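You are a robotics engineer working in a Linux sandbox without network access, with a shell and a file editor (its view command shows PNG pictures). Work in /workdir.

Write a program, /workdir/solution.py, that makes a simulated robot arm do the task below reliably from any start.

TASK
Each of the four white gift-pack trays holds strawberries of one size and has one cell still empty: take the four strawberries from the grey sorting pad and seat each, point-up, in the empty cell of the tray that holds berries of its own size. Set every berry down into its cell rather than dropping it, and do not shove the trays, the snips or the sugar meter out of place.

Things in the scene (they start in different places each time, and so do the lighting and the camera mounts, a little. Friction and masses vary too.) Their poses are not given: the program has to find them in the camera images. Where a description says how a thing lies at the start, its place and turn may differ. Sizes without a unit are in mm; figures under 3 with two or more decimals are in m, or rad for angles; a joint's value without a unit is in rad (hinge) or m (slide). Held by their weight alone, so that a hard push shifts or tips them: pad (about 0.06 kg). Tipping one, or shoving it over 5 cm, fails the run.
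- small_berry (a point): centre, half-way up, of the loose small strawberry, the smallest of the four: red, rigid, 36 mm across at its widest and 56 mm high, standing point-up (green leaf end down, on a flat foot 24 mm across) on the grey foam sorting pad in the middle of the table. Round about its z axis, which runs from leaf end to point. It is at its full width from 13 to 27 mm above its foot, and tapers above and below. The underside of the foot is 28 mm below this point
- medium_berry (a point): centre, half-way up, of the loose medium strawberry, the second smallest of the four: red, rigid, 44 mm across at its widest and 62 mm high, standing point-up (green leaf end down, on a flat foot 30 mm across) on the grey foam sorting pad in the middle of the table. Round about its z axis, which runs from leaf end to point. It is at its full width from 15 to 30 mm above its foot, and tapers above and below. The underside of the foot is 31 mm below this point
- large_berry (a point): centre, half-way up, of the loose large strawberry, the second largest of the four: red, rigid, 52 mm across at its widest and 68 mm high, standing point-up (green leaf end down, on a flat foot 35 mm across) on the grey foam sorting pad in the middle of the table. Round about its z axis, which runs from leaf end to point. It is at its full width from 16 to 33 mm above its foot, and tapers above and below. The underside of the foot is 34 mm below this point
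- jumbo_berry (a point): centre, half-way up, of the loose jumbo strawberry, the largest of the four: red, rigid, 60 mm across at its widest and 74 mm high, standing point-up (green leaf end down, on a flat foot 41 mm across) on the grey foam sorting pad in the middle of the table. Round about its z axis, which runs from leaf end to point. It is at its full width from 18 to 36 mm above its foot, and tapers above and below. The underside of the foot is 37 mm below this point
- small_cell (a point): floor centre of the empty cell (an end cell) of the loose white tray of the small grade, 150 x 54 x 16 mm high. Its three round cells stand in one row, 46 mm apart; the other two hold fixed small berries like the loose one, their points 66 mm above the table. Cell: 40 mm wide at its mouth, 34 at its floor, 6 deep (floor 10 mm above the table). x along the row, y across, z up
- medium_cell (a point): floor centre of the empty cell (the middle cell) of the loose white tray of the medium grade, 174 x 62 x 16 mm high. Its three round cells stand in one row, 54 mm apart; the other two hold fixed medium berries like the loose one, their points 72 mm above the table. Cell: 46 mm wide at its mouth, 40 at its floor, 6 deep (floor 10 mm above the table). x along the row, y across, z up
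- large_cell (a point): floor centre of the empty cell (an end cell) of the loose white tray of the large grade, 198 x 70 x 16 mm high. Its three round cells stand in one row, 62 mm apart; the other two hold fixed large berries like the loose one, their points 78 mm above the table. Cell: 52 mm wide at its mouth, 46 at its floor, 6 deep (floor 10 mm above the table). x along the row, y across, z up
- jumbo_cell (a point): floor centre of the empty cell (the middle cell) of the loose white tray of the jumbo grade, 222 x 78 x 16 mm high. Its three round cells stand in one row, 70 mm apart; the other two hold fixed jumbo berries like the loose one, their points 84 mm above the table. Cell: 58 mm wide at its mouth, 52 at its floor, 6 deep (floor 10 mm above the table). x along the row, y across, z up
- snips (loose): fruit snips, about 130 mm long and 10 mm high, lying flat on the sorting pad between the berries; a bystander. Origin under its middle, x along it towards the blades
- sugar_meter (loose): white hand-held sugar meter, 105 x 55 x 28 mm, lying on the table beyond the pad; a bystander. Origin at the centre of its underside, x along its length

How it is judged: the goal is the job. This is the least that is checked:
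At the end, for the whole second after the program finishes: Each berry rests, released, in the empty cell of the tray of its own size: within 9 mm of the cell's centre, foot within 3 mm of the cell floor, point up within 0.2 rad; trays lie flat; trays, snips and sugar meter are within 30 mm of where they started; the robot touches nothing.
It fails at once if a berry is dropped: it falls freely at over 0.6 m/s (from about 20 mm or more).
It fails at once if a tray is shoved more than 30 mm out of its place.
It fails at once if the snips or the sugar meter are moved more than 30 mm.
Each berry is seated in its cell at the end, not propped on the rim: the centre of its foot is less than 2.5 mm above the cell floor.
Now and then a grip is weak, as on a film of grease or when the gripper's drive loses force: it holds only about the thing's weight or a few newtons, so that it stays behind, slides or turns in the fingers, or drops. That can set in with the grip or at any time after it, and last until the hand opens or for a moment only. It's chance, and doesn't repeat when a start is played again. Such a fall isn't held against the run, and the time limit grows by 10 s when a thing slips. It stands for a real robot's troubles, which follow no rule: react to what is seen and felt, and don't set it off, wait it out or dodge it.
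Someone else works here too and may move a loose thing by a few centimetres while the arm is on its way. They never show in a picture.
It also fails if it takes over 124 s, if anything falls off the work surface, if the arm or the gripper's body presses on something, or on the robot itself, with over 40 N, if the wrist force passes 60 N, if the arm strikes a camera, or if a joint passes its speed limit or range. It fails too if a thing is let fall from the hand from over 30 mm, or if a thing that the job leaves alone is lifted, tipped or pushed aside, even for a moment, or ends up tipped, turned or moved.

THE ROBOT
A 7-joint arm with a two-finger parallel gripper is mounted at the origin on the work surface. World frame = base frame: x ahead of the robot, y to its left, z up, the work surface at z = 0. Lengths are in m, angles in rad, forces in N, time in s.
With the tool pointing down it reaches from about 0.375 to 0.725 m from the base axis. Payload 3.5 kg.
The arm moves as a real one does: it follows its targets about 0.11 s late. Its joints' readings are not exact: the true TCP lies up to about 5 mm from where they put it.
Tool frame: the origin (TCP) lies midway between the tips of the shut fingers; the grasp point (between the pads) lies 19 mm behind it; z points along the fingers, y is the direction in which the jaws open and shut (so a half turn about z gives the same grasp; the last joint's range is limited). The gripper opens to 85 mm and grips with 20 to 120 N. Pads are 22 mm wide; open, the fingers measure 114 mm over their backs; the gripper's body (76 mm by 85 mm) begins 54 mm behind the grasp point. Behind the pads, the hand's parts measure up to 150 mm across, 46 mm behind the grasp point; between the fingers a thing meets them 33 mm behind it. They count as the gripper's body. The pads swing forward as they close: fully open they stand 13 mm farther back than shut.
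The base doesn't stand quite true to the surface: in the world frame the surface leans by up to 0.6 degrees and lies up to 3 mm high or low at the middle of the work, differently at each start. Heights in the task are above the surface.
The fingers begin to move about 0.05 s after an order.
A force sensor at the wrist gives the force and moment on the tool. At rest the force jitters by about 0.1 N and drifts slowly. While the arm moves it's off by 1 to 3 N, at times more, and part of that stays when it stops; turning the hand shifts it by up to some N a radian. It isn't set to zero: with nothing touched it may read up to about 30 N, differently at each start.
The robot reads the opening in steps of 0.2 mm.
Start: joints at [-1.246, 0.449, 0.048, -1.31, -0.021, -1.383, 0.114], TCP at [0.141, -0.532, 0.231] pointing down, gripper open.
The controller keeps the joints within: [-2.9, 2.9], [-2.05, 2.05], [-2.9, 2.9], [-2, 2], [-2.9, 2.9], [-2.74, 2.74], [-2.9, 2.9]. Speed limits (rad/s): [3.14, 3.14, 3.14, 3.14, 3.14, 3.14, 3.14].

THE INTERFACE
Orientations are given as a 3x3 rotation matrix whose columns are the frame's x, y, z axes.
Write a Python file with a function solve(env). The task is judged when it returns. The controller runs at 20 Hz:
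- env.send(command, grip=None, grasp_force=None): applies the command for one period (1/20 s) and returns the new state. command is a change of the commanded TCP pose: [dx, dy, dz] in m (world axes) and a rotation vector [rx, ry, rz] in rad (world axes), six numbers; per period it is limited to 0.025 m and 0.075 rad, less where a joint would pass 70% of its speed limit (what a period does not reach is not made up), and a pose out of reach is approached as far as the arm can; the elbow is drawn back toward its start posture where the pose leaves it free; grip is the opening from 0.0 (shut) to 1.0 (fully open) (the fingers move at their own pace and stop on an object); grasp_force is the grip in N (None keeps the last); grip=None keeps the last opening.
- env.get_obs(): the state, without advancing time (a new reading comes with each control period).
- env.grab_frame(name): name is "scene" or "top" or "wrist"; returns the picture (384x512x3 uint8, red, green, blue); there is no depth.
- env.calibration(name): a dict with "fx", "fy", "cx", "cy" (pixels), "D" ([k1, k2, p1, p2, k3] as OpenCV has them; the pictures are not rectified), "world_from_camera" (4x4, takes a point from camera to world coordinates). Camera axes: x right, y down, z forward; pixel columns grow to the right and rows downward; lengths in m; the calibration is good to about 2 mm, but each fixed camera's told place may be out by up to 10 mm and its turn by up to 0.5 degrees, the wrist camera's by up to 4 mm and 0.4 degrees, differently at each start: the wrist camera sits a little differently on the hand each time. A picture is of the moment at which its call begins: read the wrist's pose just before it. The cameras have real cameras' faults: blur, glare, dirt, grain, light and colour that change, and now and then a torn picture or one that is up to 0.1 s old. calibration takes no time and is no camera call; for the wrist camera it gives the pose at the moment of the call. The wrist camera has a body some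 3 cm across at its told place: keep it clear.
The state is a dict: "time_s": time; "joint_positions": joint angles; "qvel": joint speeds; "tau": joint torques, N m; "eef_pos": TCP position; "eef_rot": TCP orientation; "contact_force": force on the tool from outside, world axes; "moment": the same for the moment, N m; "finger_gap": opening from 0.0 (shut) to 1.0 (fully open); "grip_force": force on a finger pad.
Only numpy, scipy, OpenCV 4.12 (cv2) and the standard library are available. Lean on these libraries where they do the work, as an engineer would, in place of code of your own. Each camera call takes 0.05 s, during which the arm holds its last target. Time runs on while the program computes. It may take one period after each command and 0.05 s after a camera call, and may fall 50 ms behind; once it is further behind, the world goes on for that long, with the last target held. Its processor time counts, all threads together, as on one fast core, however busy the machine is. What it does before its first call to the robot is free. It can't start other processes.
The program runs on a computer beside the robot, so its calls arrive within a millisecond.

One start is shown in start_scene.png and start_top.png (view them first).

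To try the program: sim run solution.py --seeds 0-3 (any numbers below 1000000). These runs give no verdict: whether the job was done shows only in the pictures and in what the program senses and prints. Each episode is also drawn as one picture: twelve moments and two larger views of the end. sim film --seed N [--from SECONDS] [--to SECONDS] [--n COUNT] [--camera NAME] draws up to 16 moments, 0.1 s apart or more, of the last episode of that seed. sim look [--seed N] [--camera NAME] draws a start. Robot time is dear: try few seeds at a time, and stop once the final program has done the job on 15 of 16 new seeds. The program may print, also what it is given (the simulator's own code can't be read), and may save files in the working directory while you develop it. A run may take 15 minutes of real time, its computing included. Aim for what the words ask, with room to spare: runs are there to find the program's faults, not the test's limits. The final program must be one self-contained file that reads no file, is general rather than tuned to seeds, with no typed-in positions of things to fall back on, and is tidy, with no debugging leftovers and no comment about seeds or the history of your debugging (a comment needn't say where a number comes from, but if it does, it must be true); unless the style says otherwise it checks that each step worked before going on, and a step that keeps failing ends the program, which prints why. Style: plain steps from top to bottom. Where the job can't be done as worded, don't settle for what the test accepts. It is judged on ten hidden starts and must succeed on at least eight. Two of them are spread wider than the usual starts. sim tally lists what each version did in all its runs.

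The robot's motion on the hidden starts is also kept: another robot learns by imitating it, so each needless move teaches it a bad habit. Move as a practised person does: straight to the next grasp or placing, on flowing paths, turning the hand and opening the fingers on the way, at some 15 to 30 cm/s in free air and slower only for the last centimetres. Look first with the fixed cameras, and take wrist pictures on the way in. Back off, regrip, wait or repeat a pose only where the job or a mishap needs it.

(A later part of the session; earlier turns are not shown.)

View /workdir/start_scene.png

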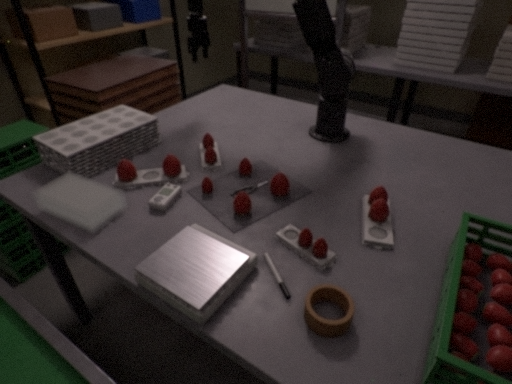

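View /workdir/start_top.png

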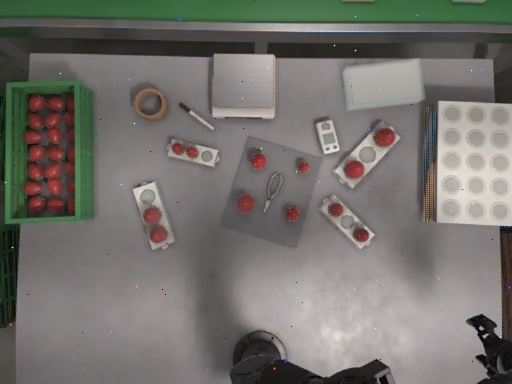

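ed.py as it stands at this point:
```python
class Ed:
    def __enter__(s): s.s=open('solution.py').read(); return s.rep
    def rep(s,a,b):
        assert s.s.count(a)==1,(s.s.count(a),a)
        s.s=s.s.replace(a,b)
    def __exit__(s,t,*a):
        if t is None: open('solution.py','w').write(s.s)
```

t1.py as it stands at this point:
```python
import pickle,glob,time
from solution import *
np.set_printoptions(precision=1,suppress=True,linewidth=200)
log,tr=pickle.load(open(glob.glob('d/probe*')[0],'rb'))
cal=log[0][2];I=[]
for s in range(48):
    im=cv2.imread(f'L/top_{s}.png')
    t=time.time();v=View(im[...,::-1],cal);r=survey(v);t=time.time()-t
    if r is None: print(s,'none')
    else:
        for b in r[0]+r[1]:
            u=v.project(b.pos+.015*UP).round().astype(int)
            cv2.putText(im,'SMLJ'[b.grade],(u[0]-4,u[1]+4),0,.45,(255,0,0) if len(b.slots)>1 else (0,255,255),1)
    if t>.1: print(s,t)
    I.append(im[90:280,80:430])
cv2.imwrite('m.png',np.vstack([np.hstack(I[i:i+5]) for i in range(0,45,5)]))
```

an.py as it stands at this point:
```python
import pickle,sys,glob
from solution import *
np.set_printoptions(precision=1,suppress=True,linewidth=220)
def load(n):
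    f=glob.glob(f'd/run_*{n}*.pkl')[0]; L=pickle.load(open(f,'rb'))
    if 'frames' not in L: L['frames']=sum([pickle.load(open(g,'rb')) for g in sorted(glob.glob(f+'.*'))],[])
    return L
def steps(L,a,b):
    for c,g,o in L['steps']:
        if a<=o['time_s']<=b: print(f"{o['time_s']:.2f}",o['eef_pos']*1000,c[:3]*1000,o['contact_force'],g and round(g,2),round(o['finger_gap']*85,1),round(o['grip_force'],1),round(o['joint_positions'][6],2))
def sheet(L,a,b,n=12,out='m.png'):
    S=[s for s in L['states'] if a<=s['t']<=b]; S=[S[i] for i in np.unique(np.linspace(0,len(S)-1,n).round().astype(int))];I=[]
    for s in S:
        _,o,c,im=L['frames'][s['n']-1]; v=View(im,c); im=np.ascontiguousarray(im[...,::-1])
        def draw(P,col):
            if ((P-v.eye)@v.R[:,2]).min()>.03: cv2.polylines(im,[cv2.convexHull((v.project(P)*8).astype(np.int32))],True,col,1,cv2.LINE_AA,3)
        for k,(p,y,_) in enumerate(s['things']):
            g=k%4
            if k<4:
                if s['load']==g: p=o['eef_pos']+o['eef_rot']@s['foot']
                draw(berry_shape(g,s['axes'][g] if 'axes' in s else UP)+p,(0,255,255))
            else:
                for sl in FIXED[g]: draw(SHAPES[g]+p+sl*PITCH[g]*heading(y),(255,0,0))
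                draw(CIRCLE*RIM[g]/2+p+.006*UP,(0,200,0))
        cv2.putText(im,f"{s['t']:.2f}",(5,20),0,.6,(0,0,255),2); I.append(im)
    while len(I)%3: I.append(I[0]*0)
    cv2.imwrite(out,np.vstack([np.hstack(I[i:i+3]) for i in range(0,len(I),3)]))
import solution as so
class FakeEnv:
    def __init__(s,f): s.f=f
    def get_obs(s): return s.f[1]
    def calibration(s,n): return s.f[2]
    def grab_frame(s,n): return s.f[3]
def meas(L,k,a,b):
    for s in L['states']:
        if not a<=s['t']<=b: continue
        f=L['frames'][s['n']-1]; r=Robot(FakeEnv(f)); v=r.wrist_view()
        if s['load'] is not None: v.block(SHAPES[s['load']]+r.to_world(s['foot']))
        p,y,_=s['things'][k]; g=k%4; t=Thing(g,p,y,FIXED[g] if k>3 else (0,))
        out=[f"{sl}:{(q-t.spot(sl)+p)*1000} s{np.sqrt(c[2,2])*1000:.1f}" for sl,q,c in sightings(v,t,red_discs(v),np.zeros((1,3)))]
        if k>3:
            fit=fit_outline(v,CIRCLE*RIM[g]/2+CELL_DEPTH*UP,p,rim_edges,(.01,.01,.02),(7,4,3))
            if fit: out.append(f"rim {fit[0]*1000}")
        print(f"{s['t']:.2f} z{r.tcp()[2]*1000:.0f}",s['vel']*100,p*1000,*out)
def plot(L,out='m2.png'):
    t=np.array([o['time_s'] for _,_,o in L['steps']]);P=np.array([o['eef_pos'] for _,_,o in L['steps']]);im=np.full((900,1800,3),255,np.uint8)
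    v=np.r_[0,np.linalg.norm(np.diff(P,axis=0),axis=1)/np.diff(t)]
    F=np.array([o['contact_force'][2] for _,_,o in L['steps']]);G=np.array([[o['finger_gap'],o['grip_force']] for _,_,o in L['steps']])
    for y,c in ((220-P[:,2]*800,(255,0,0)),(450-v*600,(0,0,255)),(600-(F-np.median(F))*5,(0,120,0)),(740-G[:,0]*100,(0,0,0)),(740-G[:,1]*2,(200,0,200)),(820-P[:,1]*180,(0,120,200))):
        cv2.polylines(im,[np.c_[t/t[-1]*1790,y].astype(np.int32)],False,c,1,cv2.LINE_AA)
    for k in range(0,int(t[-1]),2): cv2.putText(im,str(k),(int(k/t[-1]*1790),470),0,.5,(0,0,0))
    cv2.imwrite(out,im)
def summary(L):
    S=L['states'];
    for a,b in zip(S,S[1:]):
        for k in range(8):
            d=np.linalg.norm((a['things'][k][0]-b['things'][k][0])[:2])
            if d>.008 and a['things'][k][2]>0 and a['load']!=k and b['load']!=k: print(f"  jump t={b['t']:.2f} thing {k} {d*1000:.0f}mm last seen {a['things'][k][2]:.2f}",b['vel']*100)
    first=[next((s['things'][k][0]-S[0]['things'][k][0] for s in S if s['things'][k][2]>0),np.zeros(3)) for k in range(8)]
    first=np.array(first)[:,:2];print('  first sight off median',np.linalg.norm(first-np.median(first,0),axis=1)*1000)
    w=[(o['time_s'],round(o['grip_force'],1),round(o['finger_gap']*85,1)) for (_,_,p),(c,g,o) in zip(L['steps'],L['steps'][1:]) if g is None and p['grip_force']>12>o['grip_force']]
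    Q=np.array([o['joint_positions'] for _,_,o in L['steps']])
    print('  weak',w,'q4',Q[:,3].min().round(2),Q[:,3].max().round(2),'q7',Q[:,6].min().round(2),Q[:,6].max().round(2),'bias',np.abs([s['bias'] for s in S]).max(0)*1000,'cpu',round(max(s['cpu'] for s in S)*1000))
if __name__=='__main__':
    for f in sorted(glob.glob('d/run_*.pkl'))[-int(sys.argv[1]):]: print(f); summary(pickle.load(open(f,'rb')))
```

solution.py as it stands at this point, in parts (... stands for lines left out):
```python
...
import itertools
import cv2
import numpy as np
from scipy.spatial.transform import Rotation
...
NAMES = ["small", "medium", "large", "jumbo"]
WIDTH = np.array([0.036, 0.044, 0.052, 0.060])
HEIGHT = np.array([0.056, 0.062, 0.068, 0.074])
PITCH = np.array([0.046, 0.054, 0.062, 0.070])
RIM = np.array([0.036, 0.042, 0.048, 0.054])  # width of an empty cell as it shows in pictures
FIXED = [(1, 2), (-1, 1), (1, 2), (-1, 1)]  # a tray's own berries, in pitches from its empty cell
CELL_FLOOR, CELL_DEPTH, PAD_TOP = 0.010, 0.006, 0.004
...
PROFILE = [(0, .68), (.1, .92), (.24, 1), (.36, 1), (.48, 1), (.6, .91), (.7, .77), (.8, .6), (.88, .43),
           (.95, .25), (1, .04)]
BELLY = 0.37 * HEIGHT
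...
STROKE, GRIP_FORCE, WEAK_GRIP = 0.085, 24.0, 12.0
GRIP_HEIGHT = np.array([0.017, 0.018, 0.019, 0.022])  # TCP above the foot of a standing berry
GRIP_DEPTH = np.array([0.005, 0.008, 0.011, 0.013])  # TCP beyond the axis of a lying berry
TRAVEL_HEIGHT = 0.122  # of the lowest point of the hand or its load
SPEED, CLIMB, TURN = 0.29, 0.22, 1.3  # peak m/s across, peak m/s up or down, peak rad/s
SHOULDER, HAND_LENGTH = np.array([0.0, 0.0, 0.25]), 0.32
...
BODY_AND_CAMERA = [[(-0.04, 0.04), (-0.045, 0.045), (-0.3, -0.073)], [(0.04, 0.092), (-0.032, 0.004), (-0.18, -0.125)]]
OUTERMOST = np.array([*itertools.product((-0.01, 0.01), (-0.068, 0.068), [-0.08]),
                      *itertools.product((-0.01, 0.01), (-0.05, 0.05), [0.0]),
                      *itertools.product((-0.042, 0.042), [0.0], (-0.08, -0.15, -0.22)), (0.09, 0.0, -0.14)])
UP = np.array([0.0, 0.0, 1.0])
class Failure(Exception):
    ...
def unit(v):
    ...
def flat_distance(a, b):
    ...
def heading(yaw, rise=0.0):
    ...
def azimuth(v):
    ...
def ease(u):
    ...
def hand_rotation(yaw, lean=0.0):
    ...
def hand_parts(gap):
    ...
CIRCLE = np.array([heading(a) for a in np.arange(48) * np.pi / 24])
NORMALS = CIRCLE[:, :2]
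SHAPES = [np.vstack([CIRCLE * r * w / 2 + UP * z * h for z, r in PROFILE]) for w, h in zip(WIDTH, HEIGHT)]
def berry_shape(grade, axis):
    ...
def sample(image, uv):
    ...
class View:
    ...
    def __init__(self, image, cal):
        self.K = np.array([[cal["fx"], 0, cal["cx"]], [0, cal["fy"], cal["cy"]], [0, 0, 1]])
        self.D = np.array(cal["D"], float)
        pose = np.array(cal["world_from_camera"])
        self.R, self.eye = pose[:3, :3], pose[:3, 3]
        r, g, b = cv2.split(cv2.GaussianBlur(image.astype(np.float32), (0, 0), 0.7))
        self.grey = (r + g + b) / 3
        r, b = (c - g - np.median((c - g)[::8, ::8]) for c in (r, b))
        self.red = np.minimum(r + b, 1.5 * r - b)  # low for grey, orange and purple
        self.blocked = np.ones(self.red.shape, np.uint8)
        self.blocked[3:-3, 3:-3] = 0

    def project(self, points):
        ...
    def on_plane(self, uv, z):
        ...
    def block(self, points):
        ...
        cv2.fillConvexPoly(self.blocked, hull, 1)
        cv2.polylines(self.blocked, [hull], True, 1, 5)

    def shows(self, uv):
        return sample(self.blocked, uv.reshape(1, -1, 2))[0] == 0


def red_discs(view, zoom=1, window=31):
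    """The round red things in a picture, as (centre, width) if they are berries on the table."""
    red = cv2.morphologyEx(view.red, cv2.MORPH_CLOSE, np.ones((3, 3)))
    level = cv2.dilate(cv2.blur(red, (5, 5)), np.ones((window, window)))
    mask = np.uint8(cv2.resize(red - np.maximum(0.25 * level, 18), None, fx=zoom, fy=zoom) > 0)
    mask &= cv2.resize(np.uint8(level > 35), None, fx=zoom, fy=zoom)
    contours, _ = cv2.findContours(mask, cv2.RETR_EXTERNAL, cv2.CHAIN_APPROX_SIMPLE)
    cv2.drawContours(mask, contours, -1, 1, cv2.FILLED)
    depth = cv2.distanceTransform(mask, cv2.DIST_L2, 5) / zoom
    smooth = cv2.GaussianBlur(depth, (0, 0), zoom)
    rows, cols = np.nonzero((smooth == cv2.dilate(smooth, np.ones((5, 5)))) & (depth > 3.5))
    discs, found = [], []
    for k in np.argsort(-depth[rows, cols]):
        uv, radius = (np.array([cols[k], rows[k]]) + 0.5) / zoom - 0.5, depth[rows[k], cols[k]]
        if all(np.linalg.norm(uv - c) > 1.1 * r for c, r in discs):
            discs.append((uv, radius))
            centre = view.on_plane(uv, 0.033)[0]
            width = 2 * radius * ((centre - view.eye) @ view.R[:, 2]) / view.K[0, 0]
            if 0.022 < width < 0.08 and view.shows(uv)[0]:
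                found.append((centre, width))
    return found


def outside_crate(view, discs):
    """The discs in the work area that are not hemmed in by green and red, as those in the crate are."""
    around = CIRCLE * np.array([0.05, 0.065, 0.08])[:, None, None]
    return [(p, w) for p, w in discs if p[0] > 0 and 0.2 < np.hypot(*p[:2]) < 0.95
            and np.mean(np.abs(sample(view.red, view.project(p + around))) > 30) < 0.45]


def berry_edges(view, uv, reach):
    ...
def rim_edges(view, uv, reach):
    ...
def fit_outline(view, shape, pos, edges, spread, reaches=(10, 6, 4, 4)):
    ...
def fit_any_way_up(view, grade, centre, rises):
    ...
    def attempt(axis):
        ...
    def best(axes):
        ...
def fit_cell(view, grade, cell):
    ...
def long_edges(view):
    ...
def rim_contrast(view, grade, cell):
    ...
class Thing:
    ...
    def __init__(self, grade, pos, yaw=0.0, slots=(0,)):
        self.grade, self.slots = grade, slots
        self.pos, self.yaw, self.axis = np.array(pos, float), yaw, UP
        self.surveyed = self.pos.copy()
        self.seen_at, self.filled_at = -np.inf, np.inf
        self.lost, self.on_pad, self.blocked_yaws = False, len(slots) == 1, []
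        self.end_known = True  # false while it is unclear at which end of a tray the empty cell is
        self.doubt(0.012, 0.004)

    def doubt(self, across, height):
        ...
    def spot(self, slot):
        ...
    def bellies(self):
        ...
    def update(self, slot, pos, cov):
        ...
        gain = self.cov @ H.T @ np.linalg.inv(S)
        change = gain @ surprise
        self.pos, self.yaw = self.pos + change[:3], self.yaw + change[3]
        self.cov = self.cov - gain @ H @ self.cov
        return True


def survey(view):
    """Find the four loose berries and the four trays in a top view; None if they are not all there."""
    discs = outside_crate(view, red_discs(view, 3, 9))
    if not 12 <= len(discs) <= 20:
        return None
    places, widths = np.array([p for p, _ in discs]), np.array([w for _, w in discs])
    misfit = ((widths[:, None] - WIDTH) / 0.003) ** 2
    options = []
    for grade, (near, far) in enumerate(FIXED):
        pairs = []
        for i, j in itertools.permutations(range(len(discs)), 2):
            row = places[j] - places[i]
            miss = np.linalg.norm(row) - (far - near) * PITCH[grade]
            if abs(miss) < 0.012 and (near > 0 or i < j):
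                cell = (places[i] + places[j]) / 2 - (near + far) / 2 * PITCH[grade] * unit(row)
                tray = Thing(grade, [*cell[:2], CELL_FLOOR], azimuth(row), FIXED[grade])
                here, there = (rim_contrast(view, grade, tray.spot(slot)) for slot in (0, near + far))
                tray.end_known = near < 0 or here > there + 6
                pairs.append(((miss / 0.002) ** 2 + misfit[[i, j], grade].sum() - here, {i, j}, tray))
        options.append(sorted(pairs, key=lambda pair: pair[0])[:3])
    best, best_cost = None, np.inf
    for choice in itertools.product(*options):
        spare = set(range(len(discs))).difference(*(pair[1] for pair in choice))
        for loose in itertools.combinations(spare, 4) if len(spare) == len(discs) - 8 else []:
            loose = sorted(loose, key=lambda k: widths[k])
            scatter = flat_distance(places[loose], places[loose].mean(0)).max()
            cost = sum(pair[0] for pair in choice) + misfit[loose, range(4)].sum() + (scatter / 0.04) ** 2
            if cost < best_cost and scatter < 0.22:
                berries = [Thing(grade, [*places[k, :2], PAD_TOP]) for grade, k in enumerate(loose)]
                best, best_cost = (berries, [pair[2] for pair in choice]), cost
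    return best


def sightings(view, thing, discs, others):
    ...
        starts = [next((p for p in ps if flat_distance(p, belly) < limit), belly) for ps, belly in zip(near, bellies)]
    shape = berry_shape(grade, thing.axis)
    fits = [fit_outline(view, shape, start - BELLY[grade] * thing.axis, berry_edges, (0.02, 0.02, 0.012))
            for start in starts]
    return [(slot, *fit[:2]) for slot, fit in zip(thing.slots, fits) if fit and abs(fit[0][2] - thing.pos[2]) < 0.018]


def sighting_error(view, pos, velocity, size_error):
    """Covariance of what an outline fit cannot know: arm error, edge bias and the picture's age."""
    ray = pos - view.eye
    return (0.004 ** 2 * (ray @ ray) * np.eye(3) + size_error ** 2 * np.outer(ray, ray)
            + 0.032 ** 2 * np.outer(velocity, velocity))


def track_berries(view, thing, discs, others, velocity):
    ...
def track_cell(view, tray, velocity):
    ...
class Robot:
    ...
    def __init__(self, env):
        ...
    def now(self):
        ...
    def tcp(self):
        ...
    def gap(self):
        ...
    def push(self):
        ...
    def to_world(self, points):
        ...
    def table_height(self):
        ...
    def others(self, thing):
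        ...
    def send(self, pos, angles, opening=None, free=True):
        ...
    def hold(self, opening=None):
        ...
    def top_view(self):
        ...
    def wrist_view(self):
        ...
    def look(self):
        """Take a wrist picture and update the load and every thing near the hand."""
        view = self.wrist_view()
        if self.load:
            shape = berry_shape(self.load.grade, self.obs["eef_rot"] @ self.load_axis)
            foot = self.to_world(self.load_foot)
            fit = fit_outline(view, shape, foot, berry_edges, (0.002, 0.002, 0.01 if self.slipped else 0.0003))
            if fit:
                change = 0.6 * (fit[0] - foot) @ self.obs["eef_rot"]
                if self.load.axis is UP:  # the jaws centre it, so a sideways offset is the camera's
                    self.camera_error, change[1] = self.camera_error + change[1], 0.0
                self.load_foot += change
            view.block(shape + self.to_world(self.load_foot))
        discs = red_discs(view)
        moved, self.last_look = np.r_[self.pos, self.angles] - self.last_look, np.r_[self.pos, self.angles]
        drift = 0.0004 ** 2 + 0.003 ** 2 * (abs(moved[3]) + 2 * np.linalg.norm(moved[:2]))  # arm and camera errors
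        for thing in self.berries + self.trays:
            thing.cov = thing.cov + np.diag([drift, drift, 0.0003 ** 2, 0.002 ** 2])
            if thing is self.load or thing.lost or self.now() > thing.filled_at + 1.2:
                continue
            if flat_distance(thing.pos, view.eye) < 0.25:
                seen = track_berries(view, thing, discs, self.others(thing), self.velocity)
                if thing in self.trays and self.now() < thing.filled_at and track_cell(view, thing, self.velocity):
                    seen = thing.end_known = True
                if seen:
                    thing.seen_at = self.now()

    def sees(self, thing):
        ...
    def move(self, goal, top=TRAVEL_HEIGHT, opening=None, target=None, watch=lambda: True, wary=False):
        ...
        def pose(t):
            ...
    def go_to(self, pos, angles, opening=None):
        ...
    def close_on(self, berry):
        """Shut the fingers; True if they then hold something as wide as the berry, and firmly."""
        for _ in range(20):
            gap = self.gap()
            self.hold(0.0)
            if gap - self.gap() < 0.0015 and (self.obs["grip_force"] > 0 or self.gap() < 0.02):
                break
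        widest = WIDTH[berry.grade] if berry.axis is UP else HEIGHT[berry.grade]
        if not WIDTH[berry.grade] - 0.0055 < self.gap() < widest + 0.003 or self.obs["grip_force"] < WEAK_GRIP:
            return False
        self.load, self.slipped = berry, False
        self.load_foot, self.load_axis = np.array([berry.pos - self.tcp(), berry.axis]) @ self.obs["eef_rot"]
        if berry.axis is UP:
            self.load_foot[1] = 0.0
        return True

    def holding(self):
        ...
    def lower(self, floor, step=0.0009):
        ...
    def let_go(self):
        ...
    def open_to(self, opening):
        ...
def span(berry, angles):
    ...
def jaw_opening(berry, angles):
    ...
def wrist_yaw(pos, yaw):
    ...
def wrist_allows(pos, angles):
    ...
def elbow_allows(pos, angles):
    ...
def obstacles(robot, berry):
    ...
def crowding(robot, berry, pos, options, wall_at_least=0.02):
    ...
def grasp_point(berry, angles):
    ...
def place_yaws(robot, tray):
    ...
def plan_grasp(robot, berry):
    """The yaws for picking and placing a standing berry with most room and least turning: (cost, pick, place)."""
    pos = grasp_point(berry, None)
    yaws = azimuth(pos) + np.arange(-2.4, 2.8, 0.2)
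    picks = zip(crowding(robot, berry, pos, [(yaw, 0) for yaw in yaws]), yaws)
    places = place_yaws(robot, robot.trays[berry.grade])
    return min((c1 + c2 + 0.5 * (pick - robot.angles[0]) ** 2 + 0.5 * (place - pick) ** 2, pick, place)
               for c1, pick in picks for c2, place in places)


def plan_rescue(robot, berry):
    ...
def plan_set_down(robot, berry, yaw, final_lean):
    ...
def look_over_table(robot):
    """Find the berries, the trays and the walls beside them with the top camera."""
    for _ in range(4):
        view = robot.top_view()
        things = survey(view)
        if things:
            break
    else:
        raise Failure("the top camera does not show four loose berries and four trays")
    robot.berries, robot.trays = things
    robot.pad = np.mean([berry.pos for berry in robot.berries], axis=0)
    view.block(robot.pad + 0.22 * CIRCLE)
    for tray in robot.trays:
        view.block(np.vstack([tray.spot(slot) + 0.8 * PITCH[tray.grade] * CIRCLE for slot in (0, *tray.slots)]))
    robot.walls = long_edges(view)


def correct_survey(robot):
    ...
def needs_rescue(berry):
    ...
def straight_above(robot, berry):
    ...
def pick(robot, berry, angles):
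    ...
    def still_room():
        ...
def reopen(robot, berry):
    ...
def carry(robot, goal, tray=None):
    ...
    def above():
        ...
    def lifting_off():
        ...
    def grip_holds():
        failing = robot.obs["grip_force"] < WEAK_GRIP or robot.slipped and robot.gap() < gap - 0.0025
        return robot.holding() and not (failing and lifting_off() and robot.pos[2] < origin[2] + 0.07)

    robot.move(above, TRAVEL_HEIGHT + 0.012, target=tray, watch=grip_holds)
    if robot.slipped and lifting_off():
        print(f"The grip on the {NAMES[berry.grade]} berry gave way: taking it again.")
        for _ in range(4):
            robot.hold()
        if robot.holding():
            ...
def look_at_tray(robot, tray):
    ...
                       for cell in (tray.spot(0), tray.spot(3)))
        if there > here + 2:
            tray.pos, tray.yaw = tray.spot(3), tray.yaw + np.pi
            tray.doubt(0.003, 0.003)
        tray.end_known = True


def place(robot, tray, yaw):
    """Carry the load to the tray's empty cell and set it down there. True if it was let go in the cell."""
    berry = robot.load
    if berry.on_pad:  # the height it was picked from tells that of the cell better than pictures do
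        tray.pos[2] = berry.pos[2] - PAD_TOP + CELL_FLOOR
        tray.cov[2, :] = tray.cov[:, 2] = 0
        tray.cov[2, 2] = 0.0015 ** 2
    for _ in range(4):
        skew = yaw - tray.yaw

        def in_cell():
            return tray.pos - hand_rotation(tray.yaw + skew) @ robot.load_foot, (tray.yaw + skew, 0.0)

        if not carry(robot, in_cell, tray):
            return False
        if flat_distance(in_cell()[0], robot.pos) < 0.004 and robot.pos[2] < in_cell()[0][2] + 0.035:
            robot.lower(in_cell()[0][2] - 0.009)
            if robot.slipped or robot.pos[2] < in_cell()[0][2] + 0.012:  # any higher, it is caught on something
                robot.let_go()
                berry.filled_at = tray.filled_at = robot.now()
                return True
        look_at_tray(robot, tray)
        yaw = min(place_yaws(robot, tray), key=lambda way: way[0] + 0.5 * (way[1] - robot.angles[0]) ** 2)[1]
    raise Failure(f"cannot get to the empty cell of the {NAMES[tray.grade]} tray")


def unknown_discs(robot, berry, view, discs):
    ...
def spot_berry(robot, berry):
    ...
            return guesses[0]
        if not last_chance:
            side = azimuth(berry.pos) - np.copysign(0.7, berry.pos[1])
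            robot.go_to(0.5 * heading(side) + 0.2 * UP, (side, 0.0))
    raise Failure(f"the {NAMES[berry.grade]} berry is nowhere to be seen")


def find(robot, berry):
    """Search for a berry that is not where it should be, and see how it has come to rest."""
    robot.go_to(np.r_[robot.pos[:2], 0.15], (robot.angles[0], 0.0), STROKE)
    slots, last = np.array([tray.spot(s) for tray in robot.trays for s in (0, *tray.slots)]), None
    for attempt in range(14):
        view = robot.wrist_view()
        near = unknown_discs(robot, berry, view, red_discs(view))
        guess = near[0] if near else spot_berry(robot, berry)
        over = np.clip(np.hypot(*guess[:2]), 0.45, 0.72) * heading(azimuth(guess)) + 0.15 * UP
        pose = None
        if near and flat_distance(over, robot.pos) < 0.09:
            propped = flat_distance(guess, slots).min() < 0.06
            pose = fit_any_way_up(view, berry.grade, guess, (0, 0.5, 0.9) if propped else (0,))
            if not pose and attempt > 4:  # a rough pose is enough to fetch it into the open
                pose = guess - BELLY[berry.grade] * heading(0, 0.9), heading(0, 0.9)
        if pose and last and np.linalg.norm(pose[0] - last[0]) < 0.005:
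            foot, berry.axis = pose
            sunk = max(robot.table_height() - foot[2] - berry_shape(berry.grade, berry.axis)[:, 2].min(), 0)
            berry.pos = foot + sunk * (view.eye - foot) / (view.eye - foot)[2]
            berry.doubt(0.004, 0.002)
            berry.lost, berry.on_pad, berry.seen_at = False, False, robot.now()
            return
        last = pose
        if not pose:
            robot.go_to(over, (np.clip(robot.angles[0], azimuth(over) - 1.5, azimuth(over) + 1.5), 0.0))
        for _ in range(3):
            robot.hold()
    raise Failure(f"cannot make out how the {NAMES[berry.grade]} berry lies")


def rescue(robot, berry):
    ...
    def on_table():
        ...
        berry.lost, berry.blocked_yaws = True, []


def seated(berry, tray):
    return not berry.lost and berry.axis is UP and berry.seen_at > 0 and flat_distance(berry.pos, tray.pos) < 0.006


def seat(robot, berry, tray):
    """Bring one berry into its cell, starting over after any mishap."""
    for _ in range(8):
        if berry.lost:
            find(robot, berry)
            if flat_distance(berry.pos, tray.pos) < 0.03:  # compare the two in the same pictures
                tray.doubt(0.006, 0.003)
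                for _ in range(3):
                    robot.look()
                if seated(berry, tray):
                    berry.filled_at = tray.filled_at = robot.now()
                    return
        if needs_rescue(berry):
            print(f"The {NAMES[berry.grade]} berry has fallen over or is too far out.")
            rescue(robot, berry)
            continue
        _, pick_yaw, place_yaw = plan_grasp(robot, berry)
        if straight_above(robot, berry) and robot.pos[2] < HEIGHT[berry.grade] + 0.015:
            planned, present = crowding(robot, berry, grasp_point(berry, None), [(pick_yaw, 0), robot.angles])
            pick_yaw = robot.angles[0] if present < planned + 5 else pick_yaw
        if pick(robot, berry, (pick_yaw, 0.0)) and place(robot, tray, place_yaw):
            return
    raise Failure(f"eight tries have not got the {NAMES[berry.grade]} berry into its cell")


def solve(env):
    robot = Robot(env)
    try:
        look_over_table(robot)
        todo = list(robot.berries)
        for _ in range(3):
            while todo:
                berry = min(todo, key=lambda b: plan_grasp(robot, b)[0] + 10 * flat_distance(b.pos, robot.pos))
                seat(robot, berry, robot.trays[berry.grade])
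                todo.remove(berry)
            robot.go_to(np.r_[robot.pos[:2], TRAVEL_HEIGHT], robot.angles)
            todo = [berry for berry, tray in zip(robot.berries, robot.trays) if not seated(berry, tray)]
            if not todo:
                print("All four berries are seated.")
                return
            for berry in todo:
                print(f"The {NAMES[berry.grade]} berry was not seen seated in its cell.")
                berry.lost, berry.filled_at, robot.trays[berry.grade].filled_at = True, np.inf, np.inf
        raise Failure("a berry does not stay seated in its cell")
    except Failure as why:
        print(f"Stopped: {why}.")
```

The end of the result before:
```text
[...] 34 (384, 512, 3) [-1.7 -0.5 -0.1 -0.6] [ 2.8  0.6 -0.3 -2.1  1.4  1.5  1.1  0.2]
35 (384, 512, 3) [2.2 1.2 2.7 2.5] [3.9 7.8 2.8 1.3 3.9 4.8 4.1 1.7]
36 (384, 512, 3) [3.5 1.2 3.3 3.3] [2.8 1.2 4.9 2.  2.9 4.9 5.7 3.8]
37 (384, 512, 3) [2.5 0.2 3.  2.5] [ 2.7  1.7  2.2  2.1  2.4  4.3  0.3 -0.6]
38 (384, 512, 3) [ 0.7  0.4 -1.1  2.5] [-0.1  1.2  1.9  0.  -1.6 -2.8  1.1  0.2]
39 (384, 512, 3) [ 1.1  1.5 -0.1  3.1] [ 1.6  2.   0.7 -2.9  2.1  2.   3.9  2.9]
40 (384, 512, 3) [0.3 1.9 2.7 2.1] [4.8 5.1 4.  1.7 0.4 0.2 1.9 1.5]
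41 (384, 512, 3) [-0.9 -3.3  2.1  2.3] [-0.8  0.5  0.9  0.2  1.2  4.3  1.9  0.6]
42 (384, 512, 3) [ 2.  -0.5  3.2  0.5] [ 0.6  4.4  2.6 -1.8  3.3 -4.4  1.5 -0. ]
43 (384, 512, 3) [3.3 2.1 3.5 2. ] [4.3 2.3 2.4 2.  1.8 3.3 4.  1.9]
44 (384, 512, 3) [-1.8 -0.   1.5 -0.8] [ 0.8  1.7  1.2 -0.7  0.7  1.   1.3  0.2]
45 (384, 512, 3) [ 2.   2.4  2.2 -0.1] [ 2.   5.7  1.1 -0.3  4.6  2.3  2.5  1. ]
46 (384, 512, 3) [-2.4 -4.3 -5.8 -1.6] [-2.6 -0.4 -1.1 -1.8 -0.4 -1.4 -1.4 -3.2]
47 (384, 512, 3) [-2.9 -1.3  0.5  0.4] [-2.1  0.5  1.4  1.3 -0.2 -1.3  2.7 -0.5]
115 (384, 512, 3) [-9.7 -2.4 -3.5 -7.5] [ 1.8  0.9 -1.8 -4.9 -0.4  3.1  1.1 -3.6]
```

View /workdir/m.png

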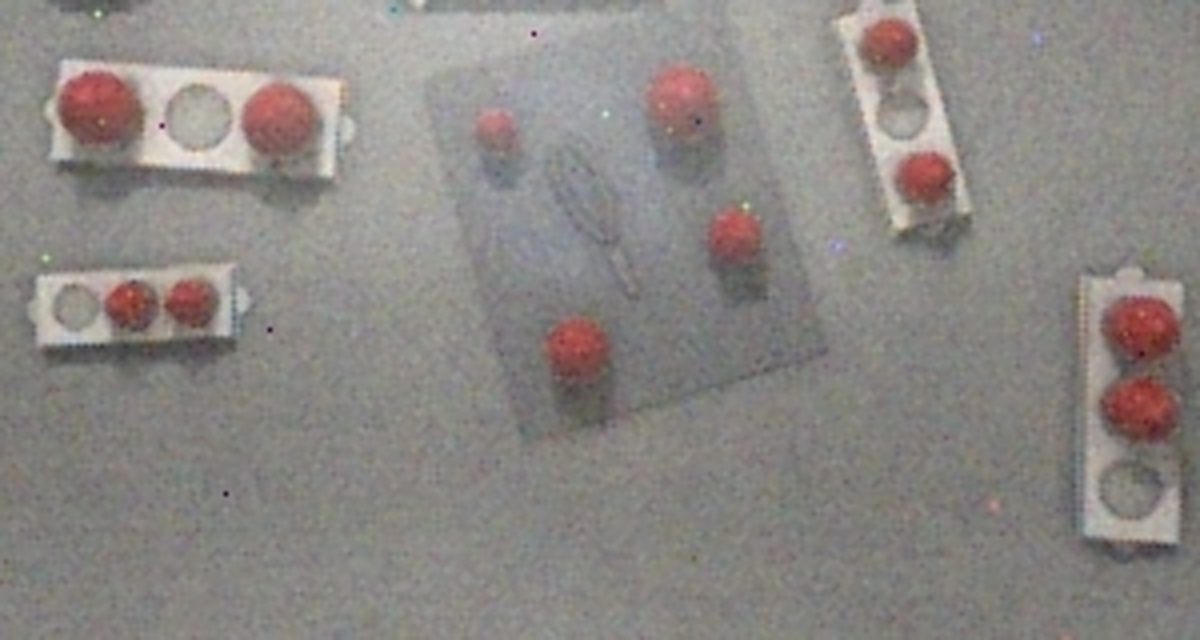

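```bash
cd /workdir && cat > t6.py <<'EOF'
import pickle,glob
from solution import *
np.set_printoptions(precision=1,suppress=True,linewidth=200)
log,tr=pickle.load(open(glob.glob('d/probe*')[0],'rb'))
cal=log[0][2]
def dw(view,ch,p,w,f,q):
    radii=np.arange(0,0.0451,0.001)
    prof=np.median(sample(ch,view.project(p+radii[:,None,None]*CIRCLE)),axis=1)
    inner,outer=prof[radii<q*w].mean(),np.percentile(prof[radii>0.5*w],25)
    return 2*0.001*np.clip((prof-outer)/(inner-outer)/f,0,1).sum()
D=[]
for s in [*range(48),115]:
    im=cv2.imread(f'L/top_{s}.png'); v=View(im[...,::-1],cal); b,t=survey(v)
    d=outside_crate(v,red_discs(v,3,9))
    n=lambda p:min(d,key=lambda e:flat_distance(e[0],p))
    g=cv2.GaussianBlur(im.astype(np.float32),(0,0),.7)
    D.append((v,g[...,2]-g[...,1],[n(x.pos) for x in b],[(n(p),x.grade) for x in t for p in x.bellies()]))
def rep(name,fn):
    E=np.array([[fn(v,rg,*e) for e in L] for v,rg,L,T in D])*1000; e=E-WIDTH*1000
    t=np.array([[fn(v,rg,*e)-WIDTH[g] for e,g in T] for v,rg,L,T in D])*1000
    print(name,'bias',e.mean(0),'sd',e.std(0),'mingaps',np.sort(np.diff(E).min(1))[:5],'115',E[-1],'tray',t.mean().round(1),t.std().round(1))
rep('old',lambda v,rg,p,w:w)
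for f in (1,.7):
  for q in (.25,.35):
    rep(f'red {f} {q}',lambda v,rg,p,w:dw(v,v.red,p,w,f,q))
    rep(f'rg  {f} {q}',lambda v,rg,p,w:dw(v,rg,p,w,f,q))
EOF
python3 t6.py
```

```text
old bias [0.5 0.2 0.7 0.6] sd [2.6 2.2 2.3 2.2] mingaps [1.5 1.8 3.5 3.7 4. ] 115 [26.3 41.6 48.5 52.5] tray 0.8 2.2
red 1 0.25 bias [-3.4 -4.3 -4.5 -5.5] sd [1.3 1.6 1.7 1.6] mingaps [2.9 3.4 3.6 3.6 3.7] 115 [31.7 41.1 44.7 49.6] tray -4.5 1.8
rg  1 0.25 bias [-4.2 -5.3 -5.5 -6.6] sd [1.1 1.2 1.4 1.5] mingaps [4.  4.4 4.6 4.7 4.7] 115 [29.9 39.3 44.2 49.4] tray -4.5 1.8
red 1 0.35 bias [-2.1 -3.1 -3.5 -4.6] sd [1.4 1.5 1.6 1.4] mingaps [2.6 3.6 4.1 4.2 4.3] 115 [32.7 41.7 45.8 51. ] tray -3.5 1.8
rg  1 0.35 bias [-3.  -4.1 -4.5 -5.6] sd [1.1 1.2 1.3 1.3] mingaps [3.7 4.6 4.7 4.8 5. ] 115 [31.  40.2 45.3 50.7] tray -3.4 1.9
red 0.7 0.25 bias [2.3 1.7 1.9 1.2] sd [1.4 1.6 1.6 1.2] mingaps [3.2 3.4 4.5 4.6 4.7] 115 [38.2 46.4 51.7 57.6] tray 1.3 1.7
rg  0.7 0.25 bias [ 1.1  0.5  0.6 -0.1] sd [1.1 1.2 1.2 1.1] mingaps [4.6 4.9 5.  5.1 5.1] 115 [36.  45.  51.  56.9] tray 1.5 1.7
red 0.7 0.35 bias [3.1 2.4 2.4 1.6] sd [1.4 1.6 1.6 1.2] mingaps [3.  3.6 4.5 4.6 4.7] 115 [38.9 46.6 52.2 58.2] tray 1.8 1.7
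rg  0.7 0.35 bias [1.8 1.1 1.1 0.4] sd [1.1 1.1 1.2 1. ] mingaps [4.4 4.8 4.8 5.  5. ] 115 [36.8 45.4 51.5 57.4] tray 2.1 1.7
```

```bash
cd /workdir && cp solution.py v14.py && cat > e2.py <<'EOF'
from ed import Ed
with Ed() as rep:
    rep('''        self.red = np.minimum(r + b, 1.5 * r - b)  # low for grey, orange and purple
''','''        self.red = np.minimum(r + b, 1.5 * r - b)  # low for grey, orange and purple
        self.red_over_green = r  # less choosy, but less grainy
''')
    rep('def red_discs(view, zoom=1, window=31):','def red_discs(view, zoom=1, window=31, faintest=35):')
    rep('np.maximum(0.25 * level, 18)','np.maximum(0.25 * level, faintest / 2)')
    rep('np.uint8(level > 35)','np.uint8(level > faintest)')
    rep('''def outside_crate(''','''def true_width(view, centre, rough):
    """A disc's width from how its redness falls off outwards, which holds even where glare makes it pale."""
    radii = np.arange(46) * 0.001
    profile = np.median(sample(view.red_over_green, view.project(centre + radii[:, None, None] * CIRCLE)), axis=1)
    inner, outer = profile[radii < 0.25 * rough].mean(), np.percentile(profile[radii > 0.5 * rough], 25)
    return 0.002 * np.clip((profile - outer) / max(0.7 * (inner - outer), 1), 0, 1).sum() - 0.001


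def outside_crate(''')
    rep('def survey(view):','def survey(view, faintest):')
    rep('''    discs = outside_crate(view, red_discs(view, 3, 9))
    if not 12''','''    discs = outside_crate(view, red_discs(view, 3, 9, faintest))
    if not 12''')
    rep('np.array([w for _, w in discs])\n','np.array([true_width(view, *disc) for disc in discs])\n')
    rep('''    for _ in range(4):
        view = robot.top_view()
        things = survey(view)
''','''    for faintest in (35, 28, 22, 18):
        view = robot.top_view()
        things = survey(view, faintest)
''')
    rep('''        self.end_known = True  # false''','''        self.graded = False  # true once the wrist camera has confirmed its size
        self.end_known = True  # false''')
    rep('''                if seen:
                    thing.seen_at = self.now()
''','''                if seen:
                    thing.seen_at, thing.graded = self.now(), True
                elif thing in self.berries and not thing.graded:
                    self.regrade(thing, view, discs)

    def regrade(self, berry, view, discs):
        """Swap a loose berry's grade with the next one up or down if that is the size it shows."""
        for other in self.berries:
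            if abs(other.grade - berry.grade) == 1 and not other.graded:
                fits = sightings(view, Thing(other.grade, berry.pos), discs, self.others(berry))
                if fits and abs(fits[0][1][2] - berry.pos[2]) < 0.012:
                    berry.grade, other.grade = other.grade, berry.grade
                    self.berries = sorted(self.berries, key=lambda b: b.grade)
                    return
''')
    rep('''    """The yaws for picking and placing a standing berry with most room and least turning: (cost, pick, place)."""''',
        '''    """(cost, yaw) of the grasp of a standing berry with most room and least turning, its placing included."""''')
    rep('(place - pick) ** 2, pick, place)','(place - pick) ** 2, pick)')
    rep('''def place(robot, tray, yaw):
    """Carry the load to the tray's empty cell and set it down there. True if it was let go in the cell."""
    berry = robot.load
''','''def place(robot):
    """Carry the load to its tray's empty cell and set it down there. True if it was let go in the cell."""
    berry, tray = robot.load, robot.trays[robot.load.grade]
''')
    rep('''        skew = yaw - tray.yaw
''','''        _, yaw = min(place_yaws(robot, tray), key=lambda way: way[0] + 0.5 * (way[1] - robot.angles[0]) ** 2)
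        skew = yaw - tray.yaw
''')
    rep('''        yaw = min(place_yaws(robot, tray), key=lambda way: way[0] + 0.5 * (way[1] - robot.angles[0]) ** 2)[1]
''','')
    rep('def seat(robot, berry, tray):','def seat(robot, berry):')
    rep('''            find(robot, berry)
''','''            find(robot, berry)
            tray = robot.trays[berry.grade]
''')
    rep('_, pick_yaw, place_yaw = plan_grasp','_, pick_yaw = plan_grasp')
    rep('place(robot, tray, place_yaw)','place(robot)')
    rep('seat(robot, berry, robot.trays[berry.grade])','seat(robot, berry)')
EOF
python3 e2.py; awk 'length>120' solution.py
cat > t7.py <<'EOF'
import pickle,glob,time
from solution import *
import v14
log,tr=pickle.load(open(glob.glob('d/probe*')[0],'rb'))
cal=log[0][2]; rng=np.random.default_rng(0)
def run(im):
    v=View(im,cal)
    for f in (35,28,22,18):
        r=survey(v,f)
        if r: return r
def same(a,b): return b is not None and all(flat_distance(x.pos,y.pos)<.01 or not y.end_known for x,y in zip(a[0]+a[1],b[0]+b[1]))
yy,xx=np.mgrid[:384,:512]
res={}
for s in [*range(48),115]:
    im=cv2.imread(f'L/top_{s}.png')[...,::-1]; ref=run(im)
    if not same(ref,v14.survey(View(im,cal))): print('differs',s)
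    for f in (28,22,18):
        res.setdefault(f,[]).append(same(ref,survey(View(im,cal),f)))
    for a in (.4,.55,.7):
        c=View(im,cal).project(ref[0][rng.integers(4)].pos)
        al=a*np.exp(-((xx-c[0])**2+(yy-c[1])**2)/2/35**2)[...,None]
        g=(im*(1-al)+al*210+rng.normal(0,3,im.shape)*al).clip(0,255).astype(np.uint8)
        r=run(g)
        res.setdefault(('new',a),[]).append(same(ref,r)); res.setdefault(('none',a),[]).append(r is None); res.setdefault(('old',a),[]).append(same(ref,v14.survey(View(g,cal))))
for k,v in res.items(): print(k,sum(v),len(v))
EOF
python3 t7.py
```

```text
28 49 49
22 49 49
18 49 49
('new', 0.4) 49 49
('none', 0.4) 0 49
('old', 0.4) 48 49
('new', 0.55) 49 49
('none', 0.55) 0 49
('old', 0.55) 40 49
('new', 0.7) 49 49
('none', 0.7) 0 49
('old', 0.7) 17 49
```

```bash
cd /workdir && cat > swap.py <<'EOF'

_survey = survey
def survey(view, f):
    b, t = _survey(view, f)
    for i, j in ((0, 1), (2, 3)):
        b[i].grade, b[j].grade = j, i
    return sorted(b, key=lambda x: x.grade), t
_rg = Robot.regrade
def _rg2(self, berry, *a):
    g = berry.grade; _rg(self, berry, *a)
    if g != berry.grade: print('regrade', round(self.now(), 1), g, berry.grade)
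Robot.regrade = _rg2
EOF
cat solution.py swap.py > devswap.py; sim run devswap.py --seeds 115
```

```text
seed 115: ran (94.22 s, 1.12 s of it while the program computed)
  peaks (forces smoothed over 0.04 s; joint_speed as a share of its limit): {'wrist_N': 31.52, 'joint_speed': 0.47}
  printed:
    regrade 2.6 2 3
    The small berry is not where it was, or something is in the way.
    The small berry has fallen over or is too far out.
    No firm hold of the small berry.
    No firm hold of the small berry.
    No firm hold of the small berry.
    No firm hold of the small berry.
    No firm hold of the small berry.
    Taking a closer look at the small tray.
    The medium berry is not where it was, or something is in the way.
    The medium berry has fallen over or is too far out.
    No firm hold of the medium berry.
    The medium berry has fallen over or is too far out.
    No firm hold of the medium berry.
    The medium berry has fallen over or is too far out.
    No firm hold of the medium berry.
    The medium berry has fallen over or is too far out.
    No firm hold of the medium berry.
    The medium berry has fallen over or is too far out.
    No firm hold of the medium berry.
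    The medium berry has fallen over or is too far out.
    No firm hold of the medium berry.
    The medium berry has fallen over or is too far out.
    No firm hold of the medium berry.
    Stopped: eight tries have not got the medium berry into its cell.
seed 115 drawn, picture: /workdir/pics/film_45_115.png
1 run
```

```bash
cd /workdir && cat > stop.py <<'EOF'

def find(robot, berry): raise Failure("dev stop")
_lk = Robot.look
def _lk2(self):
    before = {id(b): b.graded for b in self.berries}; _lk(self)
    for b in self.berries:
        if b.graded and not before[id(b)]: print('graded', round(self.now(), 2), b.grade, b.pos*1000, b.surveyed*1000)
Robot.look = _lk2
EOF
cat solution.py rec.py swap.py stop.py > devswap.py; sim run devswap.py --seeds 115; sed -n 1,25p an.py
```

```text
seed 115: ran (4.79 s, 0.09 s of it while the program computed)
  peaks (forces smoothed over 0.04 s; joint_speed as a share of its limit): {'wrist_N': 2.82, 'joint_speed': 0.23}
  printed:
    d/run_220313998.pkl
    regrade 2.5 2 3
    graded 2.54 0 [ 537.3 -108.3    5.4] [529.  -94.4   4. ]
    graded 2.69 3 [640.9 -65.    2.2] [641.2 -53.3   4. ]
    The small berry is not where it was, or something is in the way.
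    Stopped: dev stop.
seed 115 drawn, picture: /workdir/pics/film_46_115.png
1 run
import pickle,sys,glob
from solution import *
np.set_printoptions(precision=1,suppress=True,linewidth=220)
def load(n):
    f=glob.glob(f'd/run_*{n}*.pkl')[0]; L=pickle.load(open(f,'rb'))
    if 'frames' not in L: L['frames']=sum([pickle.load(open(g,'rb')) for g in sorted(glob.glob(f+'.*'))],[])
    return L
def steps(L,a,b):
    for c,g,o in L['steps']:
        if a<=o['time_s']<=b: print(f"{o['time_s']:.2f}",o['eef_pos']*1000,c[:3]*1000,o['contact_force'],g and round(g,2),round(o['finger_gap']*85,1),round(o['grip_force'],1),round(o['joint_positions'][6],2))
def sheet(L,a,b,n=12,out='m.png'):
    S=[s for s in L['states'] if a<=s['t']<=b]; S=[S[i] for i in np.unique(np.linspace(0,len(S)-1,n).round().astype(int))];I=[]
    for s in S:
        _,o,c,im=L['frames'][s['n']-1]; v=View(im,c); im=np.ascontiguousarray(im[...,::-1])
        def draw(P,col):
            if ((P-v.eye)@v.R[:,2]).min()>.03: cv2.polylines(im,[cv2.convexHull((v.project(P)*8).astype(np.int32))],True,col,1,cv2.LINE_AA,3)
        for k,(p,y,_) in enumerate(s['things']):
            g=k%4
            if k<4:
                if s['load']==g: p=o['eef_pos']+o['eef_rot']@s['foot']
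                draw(berry_shape(g,s['axes'][g] if 'axes' in s else UP)+p,(0,255,255))
            else:
                for sl in FIXED[g]: draw(SHAPES[g]+p+sl*PITCH[g]*heading(y),(255,0,0))
                draw(CIRCLE*RIM[g]/2+p+.006*UP,(0,200,0))
        cv2.putText(im,f"{s['t']:.2f}",(5,20),0,.6,(0,0,255),2); I.append(im)
```

```bash
cd /workdir && python3 - <<'EOF'
import sys; sys.argv=['x','0']
from an import *
L=load('220313998'); sheet(L,2.3,4.2,9)
for s in L['states']:
    _,o,c,im=L['frames'][s['n']-1]; v=View(im,c); d=red_discs(v)
    p=np.array([.529,-.1,.004])
    out=[]
    for g in (0,1):
        f=fit_outline(v,SHAPES[g],np.array([.53,-.104,.004]),berry_edges,(.02,.02,.012))
        out.append(f and (f[0]*1000,round(f[2],2)))
    print(round(s['t'],2),s['things'][0][0]*1000,round(s['things'][0][2],2),[(q*1000,round(w*1000,1),round(true_width(v,q,w)*1000,1)) for q,w in d if flat_distance(q,p)<.04],out)
EOF
```

View /workdir/m.png

```text
0.34 [529.  -94.4   4. ] -inf [] [(array([ 526.1, -109.2,    0.7]), np.float64(0.78)), None]
0.49 [529.  -94.4   4. ] -inf [] [(array([ 526.3, -111.8,    0.2]), np.float64(0.86)), (array([ 529.7, -110.9,    0.6]), np.float64(0.71))]
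0.64 [529.  -94.4   4. ] -inf [] [(array([ 525.7, -110.6,    0.9]), np.float64(0.91)), (array([ 529.7, -109.3,    1.2]), np.float64(0.72))]
0.79 [529.  -94.4   4. ] -inf [] [None, (array([ 530.1, -109.4,    1.3]), np.float64(0.63))]
2.54 [ 537.3 -108.3    5.4] 2.54 [(array([ 535. , -108.3,   33. ]), np.float64(38.2), np.float32(47.6))] [(array([ 529.2, -123.1,   35.2]), np.float64(0.9)), (array([ 534.8, -104.5,    0.6]), np.float64(0.87))]
2.69 [ 537.3 -108.3    5.4] 2.54 [(array([ 537.5, -114.9,   33. ]), np.float64(29.0), np.float32(38.0))] [(array([ 531. , -122.6,   39.6]), np.float64(1.28)), (array([ 533.6, -106.8,    5.4]), np.float64(1.1))]
2.84 [ 537.3 -108.3    5.4] 2.54 [(array([ 532. , -115.5,   33. ]), np.float64(31.0), np.float32(40.5))] [(array([ 533.7, -122.9,   43.9]), np.float64(1.1)), (array([ 534.1, -106.7,    4.8]), np.float64(0.9))]
2.99 [ 537.3 -108.3    5.4] 2.54 [(array([ 534.4, -108.6,   33. ]), np.float64(41.3), np.float32(44.6))] [(array([ 536.5, -119.4,   41.3]), np.float64(0.6)), (array([ 534.2, -105.2,    2. ]), np.float64(0.48))]
3.14 [ 537.3 -108.3    5.4] 2.54 [(array([ 534.4, -107.9,   33. ]), np.float64(41.1), np.float32(44.8))] [(array([ 538.1, -118. ,   40.3]), np.float64(0.51)), (array([ 534. , -105.1,    1.8]), np.float64(0.47))]
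3.24 [ 537.3 -108.3    5.4] 2.54 [(array([ 534.6, -107.5,   33. ]), np.float64(41.6), np.float32(45.4))] [(array([ 538.9, -117.4,   38.1]), np.float64(0.66)), (array([ 533.8, -105.3,    2.6]), np.float64(0.58))]
3.34 [ 537.3 -108.3    5.4] 2.54 [(array([ 534.2, -107.2,   33. ]), np.float64(41.8), np.float32(46.1))] [(array([ 539.2, -117.5,   38.1]), np.float64(0.71)), (array([ 534.1, -105.6,    3.2]), np.float64(0.61))]
3.44 [ 537.3 -108.3    5.4] 2.54 [(array([ 534.5, -108.1,   33. ]), np.float64(41.5), np.float32(45.8))] [(array([ 538.9, -118. ,   37.5]), np.float64(0.82)), (array([ 533.7, -106.2,    3. ]), np.float64(0.71))]
```

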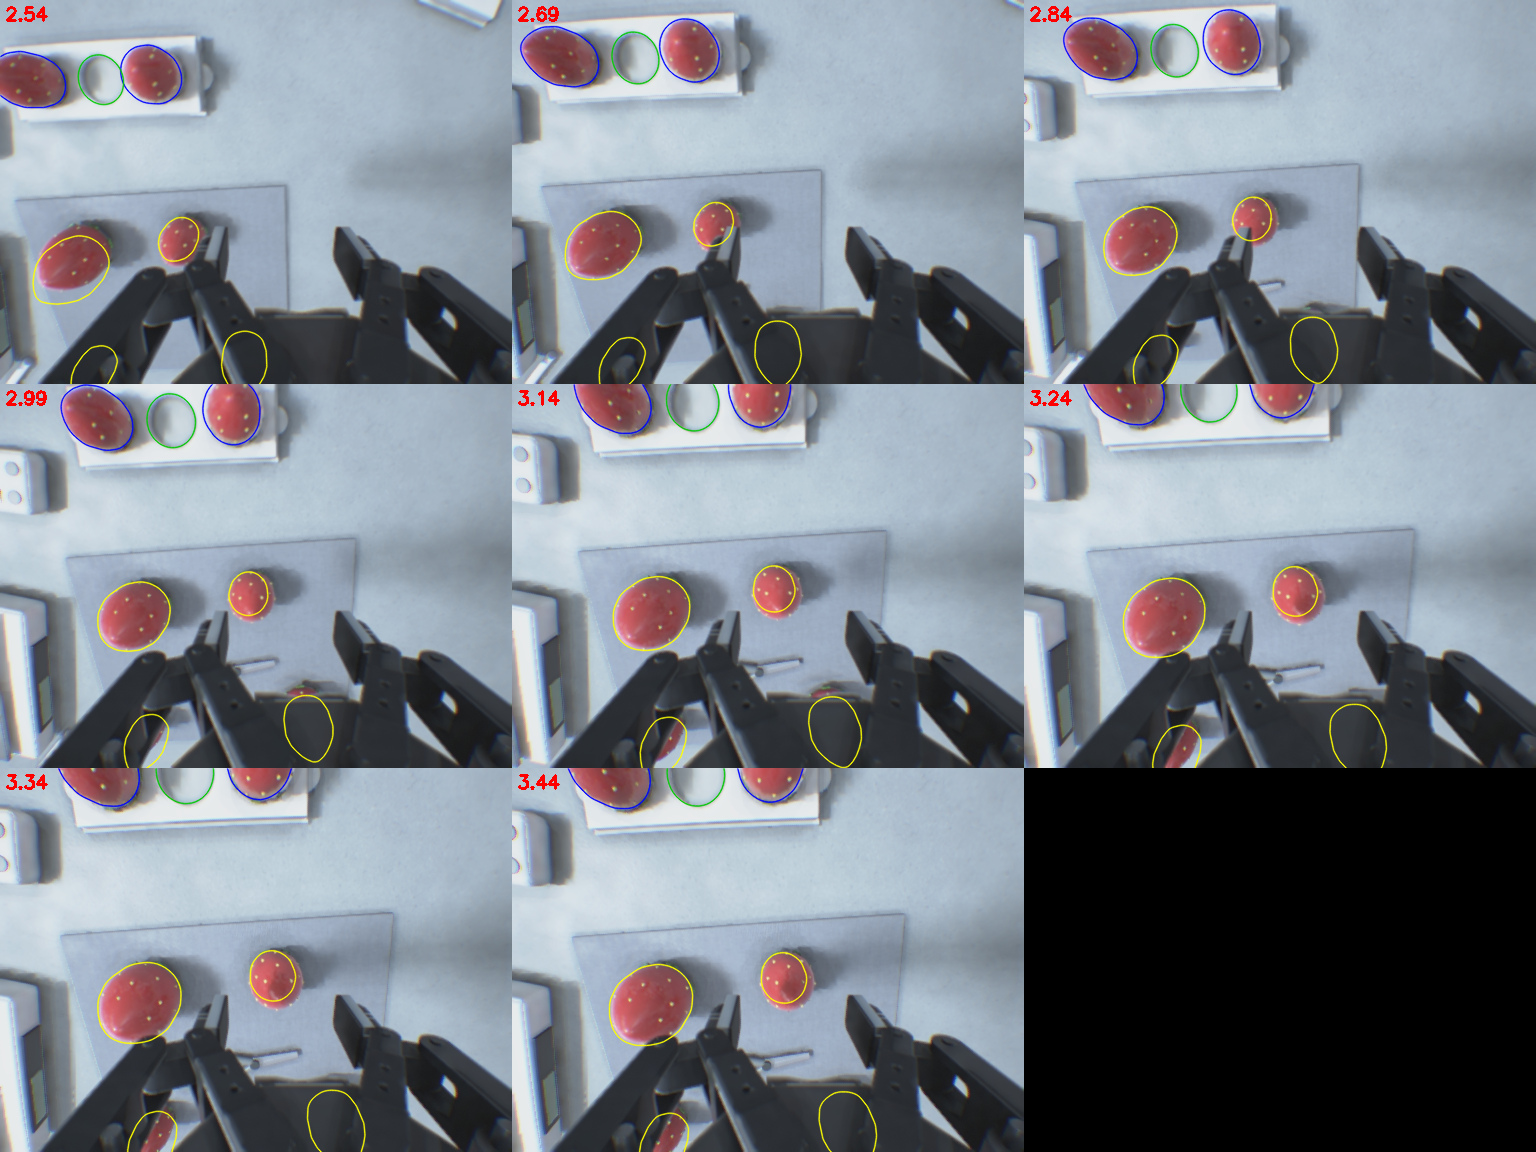

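```bash
cd /workdir && cat > e3.py <<'EOF'
from ed import Ed
with Ed() as rep:
    rep("# true once the wrist camera has confirmed its size","# true once the fingers have confirmed its size")
    rep("thing.seen_at, thing.graded = self.now(), True","thing.seen_at = self.now()")
    rep('''                elif thing in self.berries and not thing.graded:
''','''                elif thing in self.berries and not thing.graded and in_plain_sight(view, thing):
''')
    rep('''        self.load, self.slipped = berry, False
''','''        self.load, self.slipped, berry.graded = berry, False, True
''')
    rep('''def sighting_error(''','''def in_plain_sight(view, berry):
    """Whether a berry is near the wrist camera with no part of it hidden."""
    skin = view.project(berry.pos + SHAPES[berry.grade])
    return flat_distance(berry.pos, view.eye) < 0.13 and view.shows(skin).all()


def sighting_error(''')
EOF
python3 e3.py
cat > t8.py <<'EOF'
import sys; sys.argv=['x','0']
from an import *
import os,itertools,collections
C=collections.Counter()
for f in sorted(glob.glob('d/run_*.pkl'),key=os.path.getmtime)[-24:-1]:
    L=load(f[6:-4]); S=L['states']; picked=set()
    for s in S:
        if s['load'] is not None: picked.add(s['load']); continue
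        if s['t']>25: break
        n,o,c,im=L['frames'][s['n']-1]; v=View(im,c)
        for part in hand_parts(o['finger_gap']*STROKE): v.block(o['eef_pos']+np.array(list(itertools.product(*part)))@o['eef_rot'].T)
        d=None
        for g in set(range(4))-picked:
            p=s['things'][g][0]
            if 'axes' in s and s['axes'][g][2]<.99 or not in_plain_sight(v,Thing(g,p)): continue
            d=d or red_discs(v); others=np.array([t[0] for k,t in enumerate(s['things'][:4]) if k!=g])
            for h in (g-1,g,g+1):
                if 0<=h<4:
                    fit=sightings(v,Thing(h,p),d,others); C[h-g,bool(fit and abs(fit[0][1][2]-p[2])<.012), bool(fit)]+=1
print(sorted(C.items()))
EOF
python3 t8.py
```

```text
[((-1, False, False), 346), ((-1, False, True), 4), ((0, False, False), 4), ((0, False, True), 1), ((0, True, True), 482), ((1, False, False), 381)]
```

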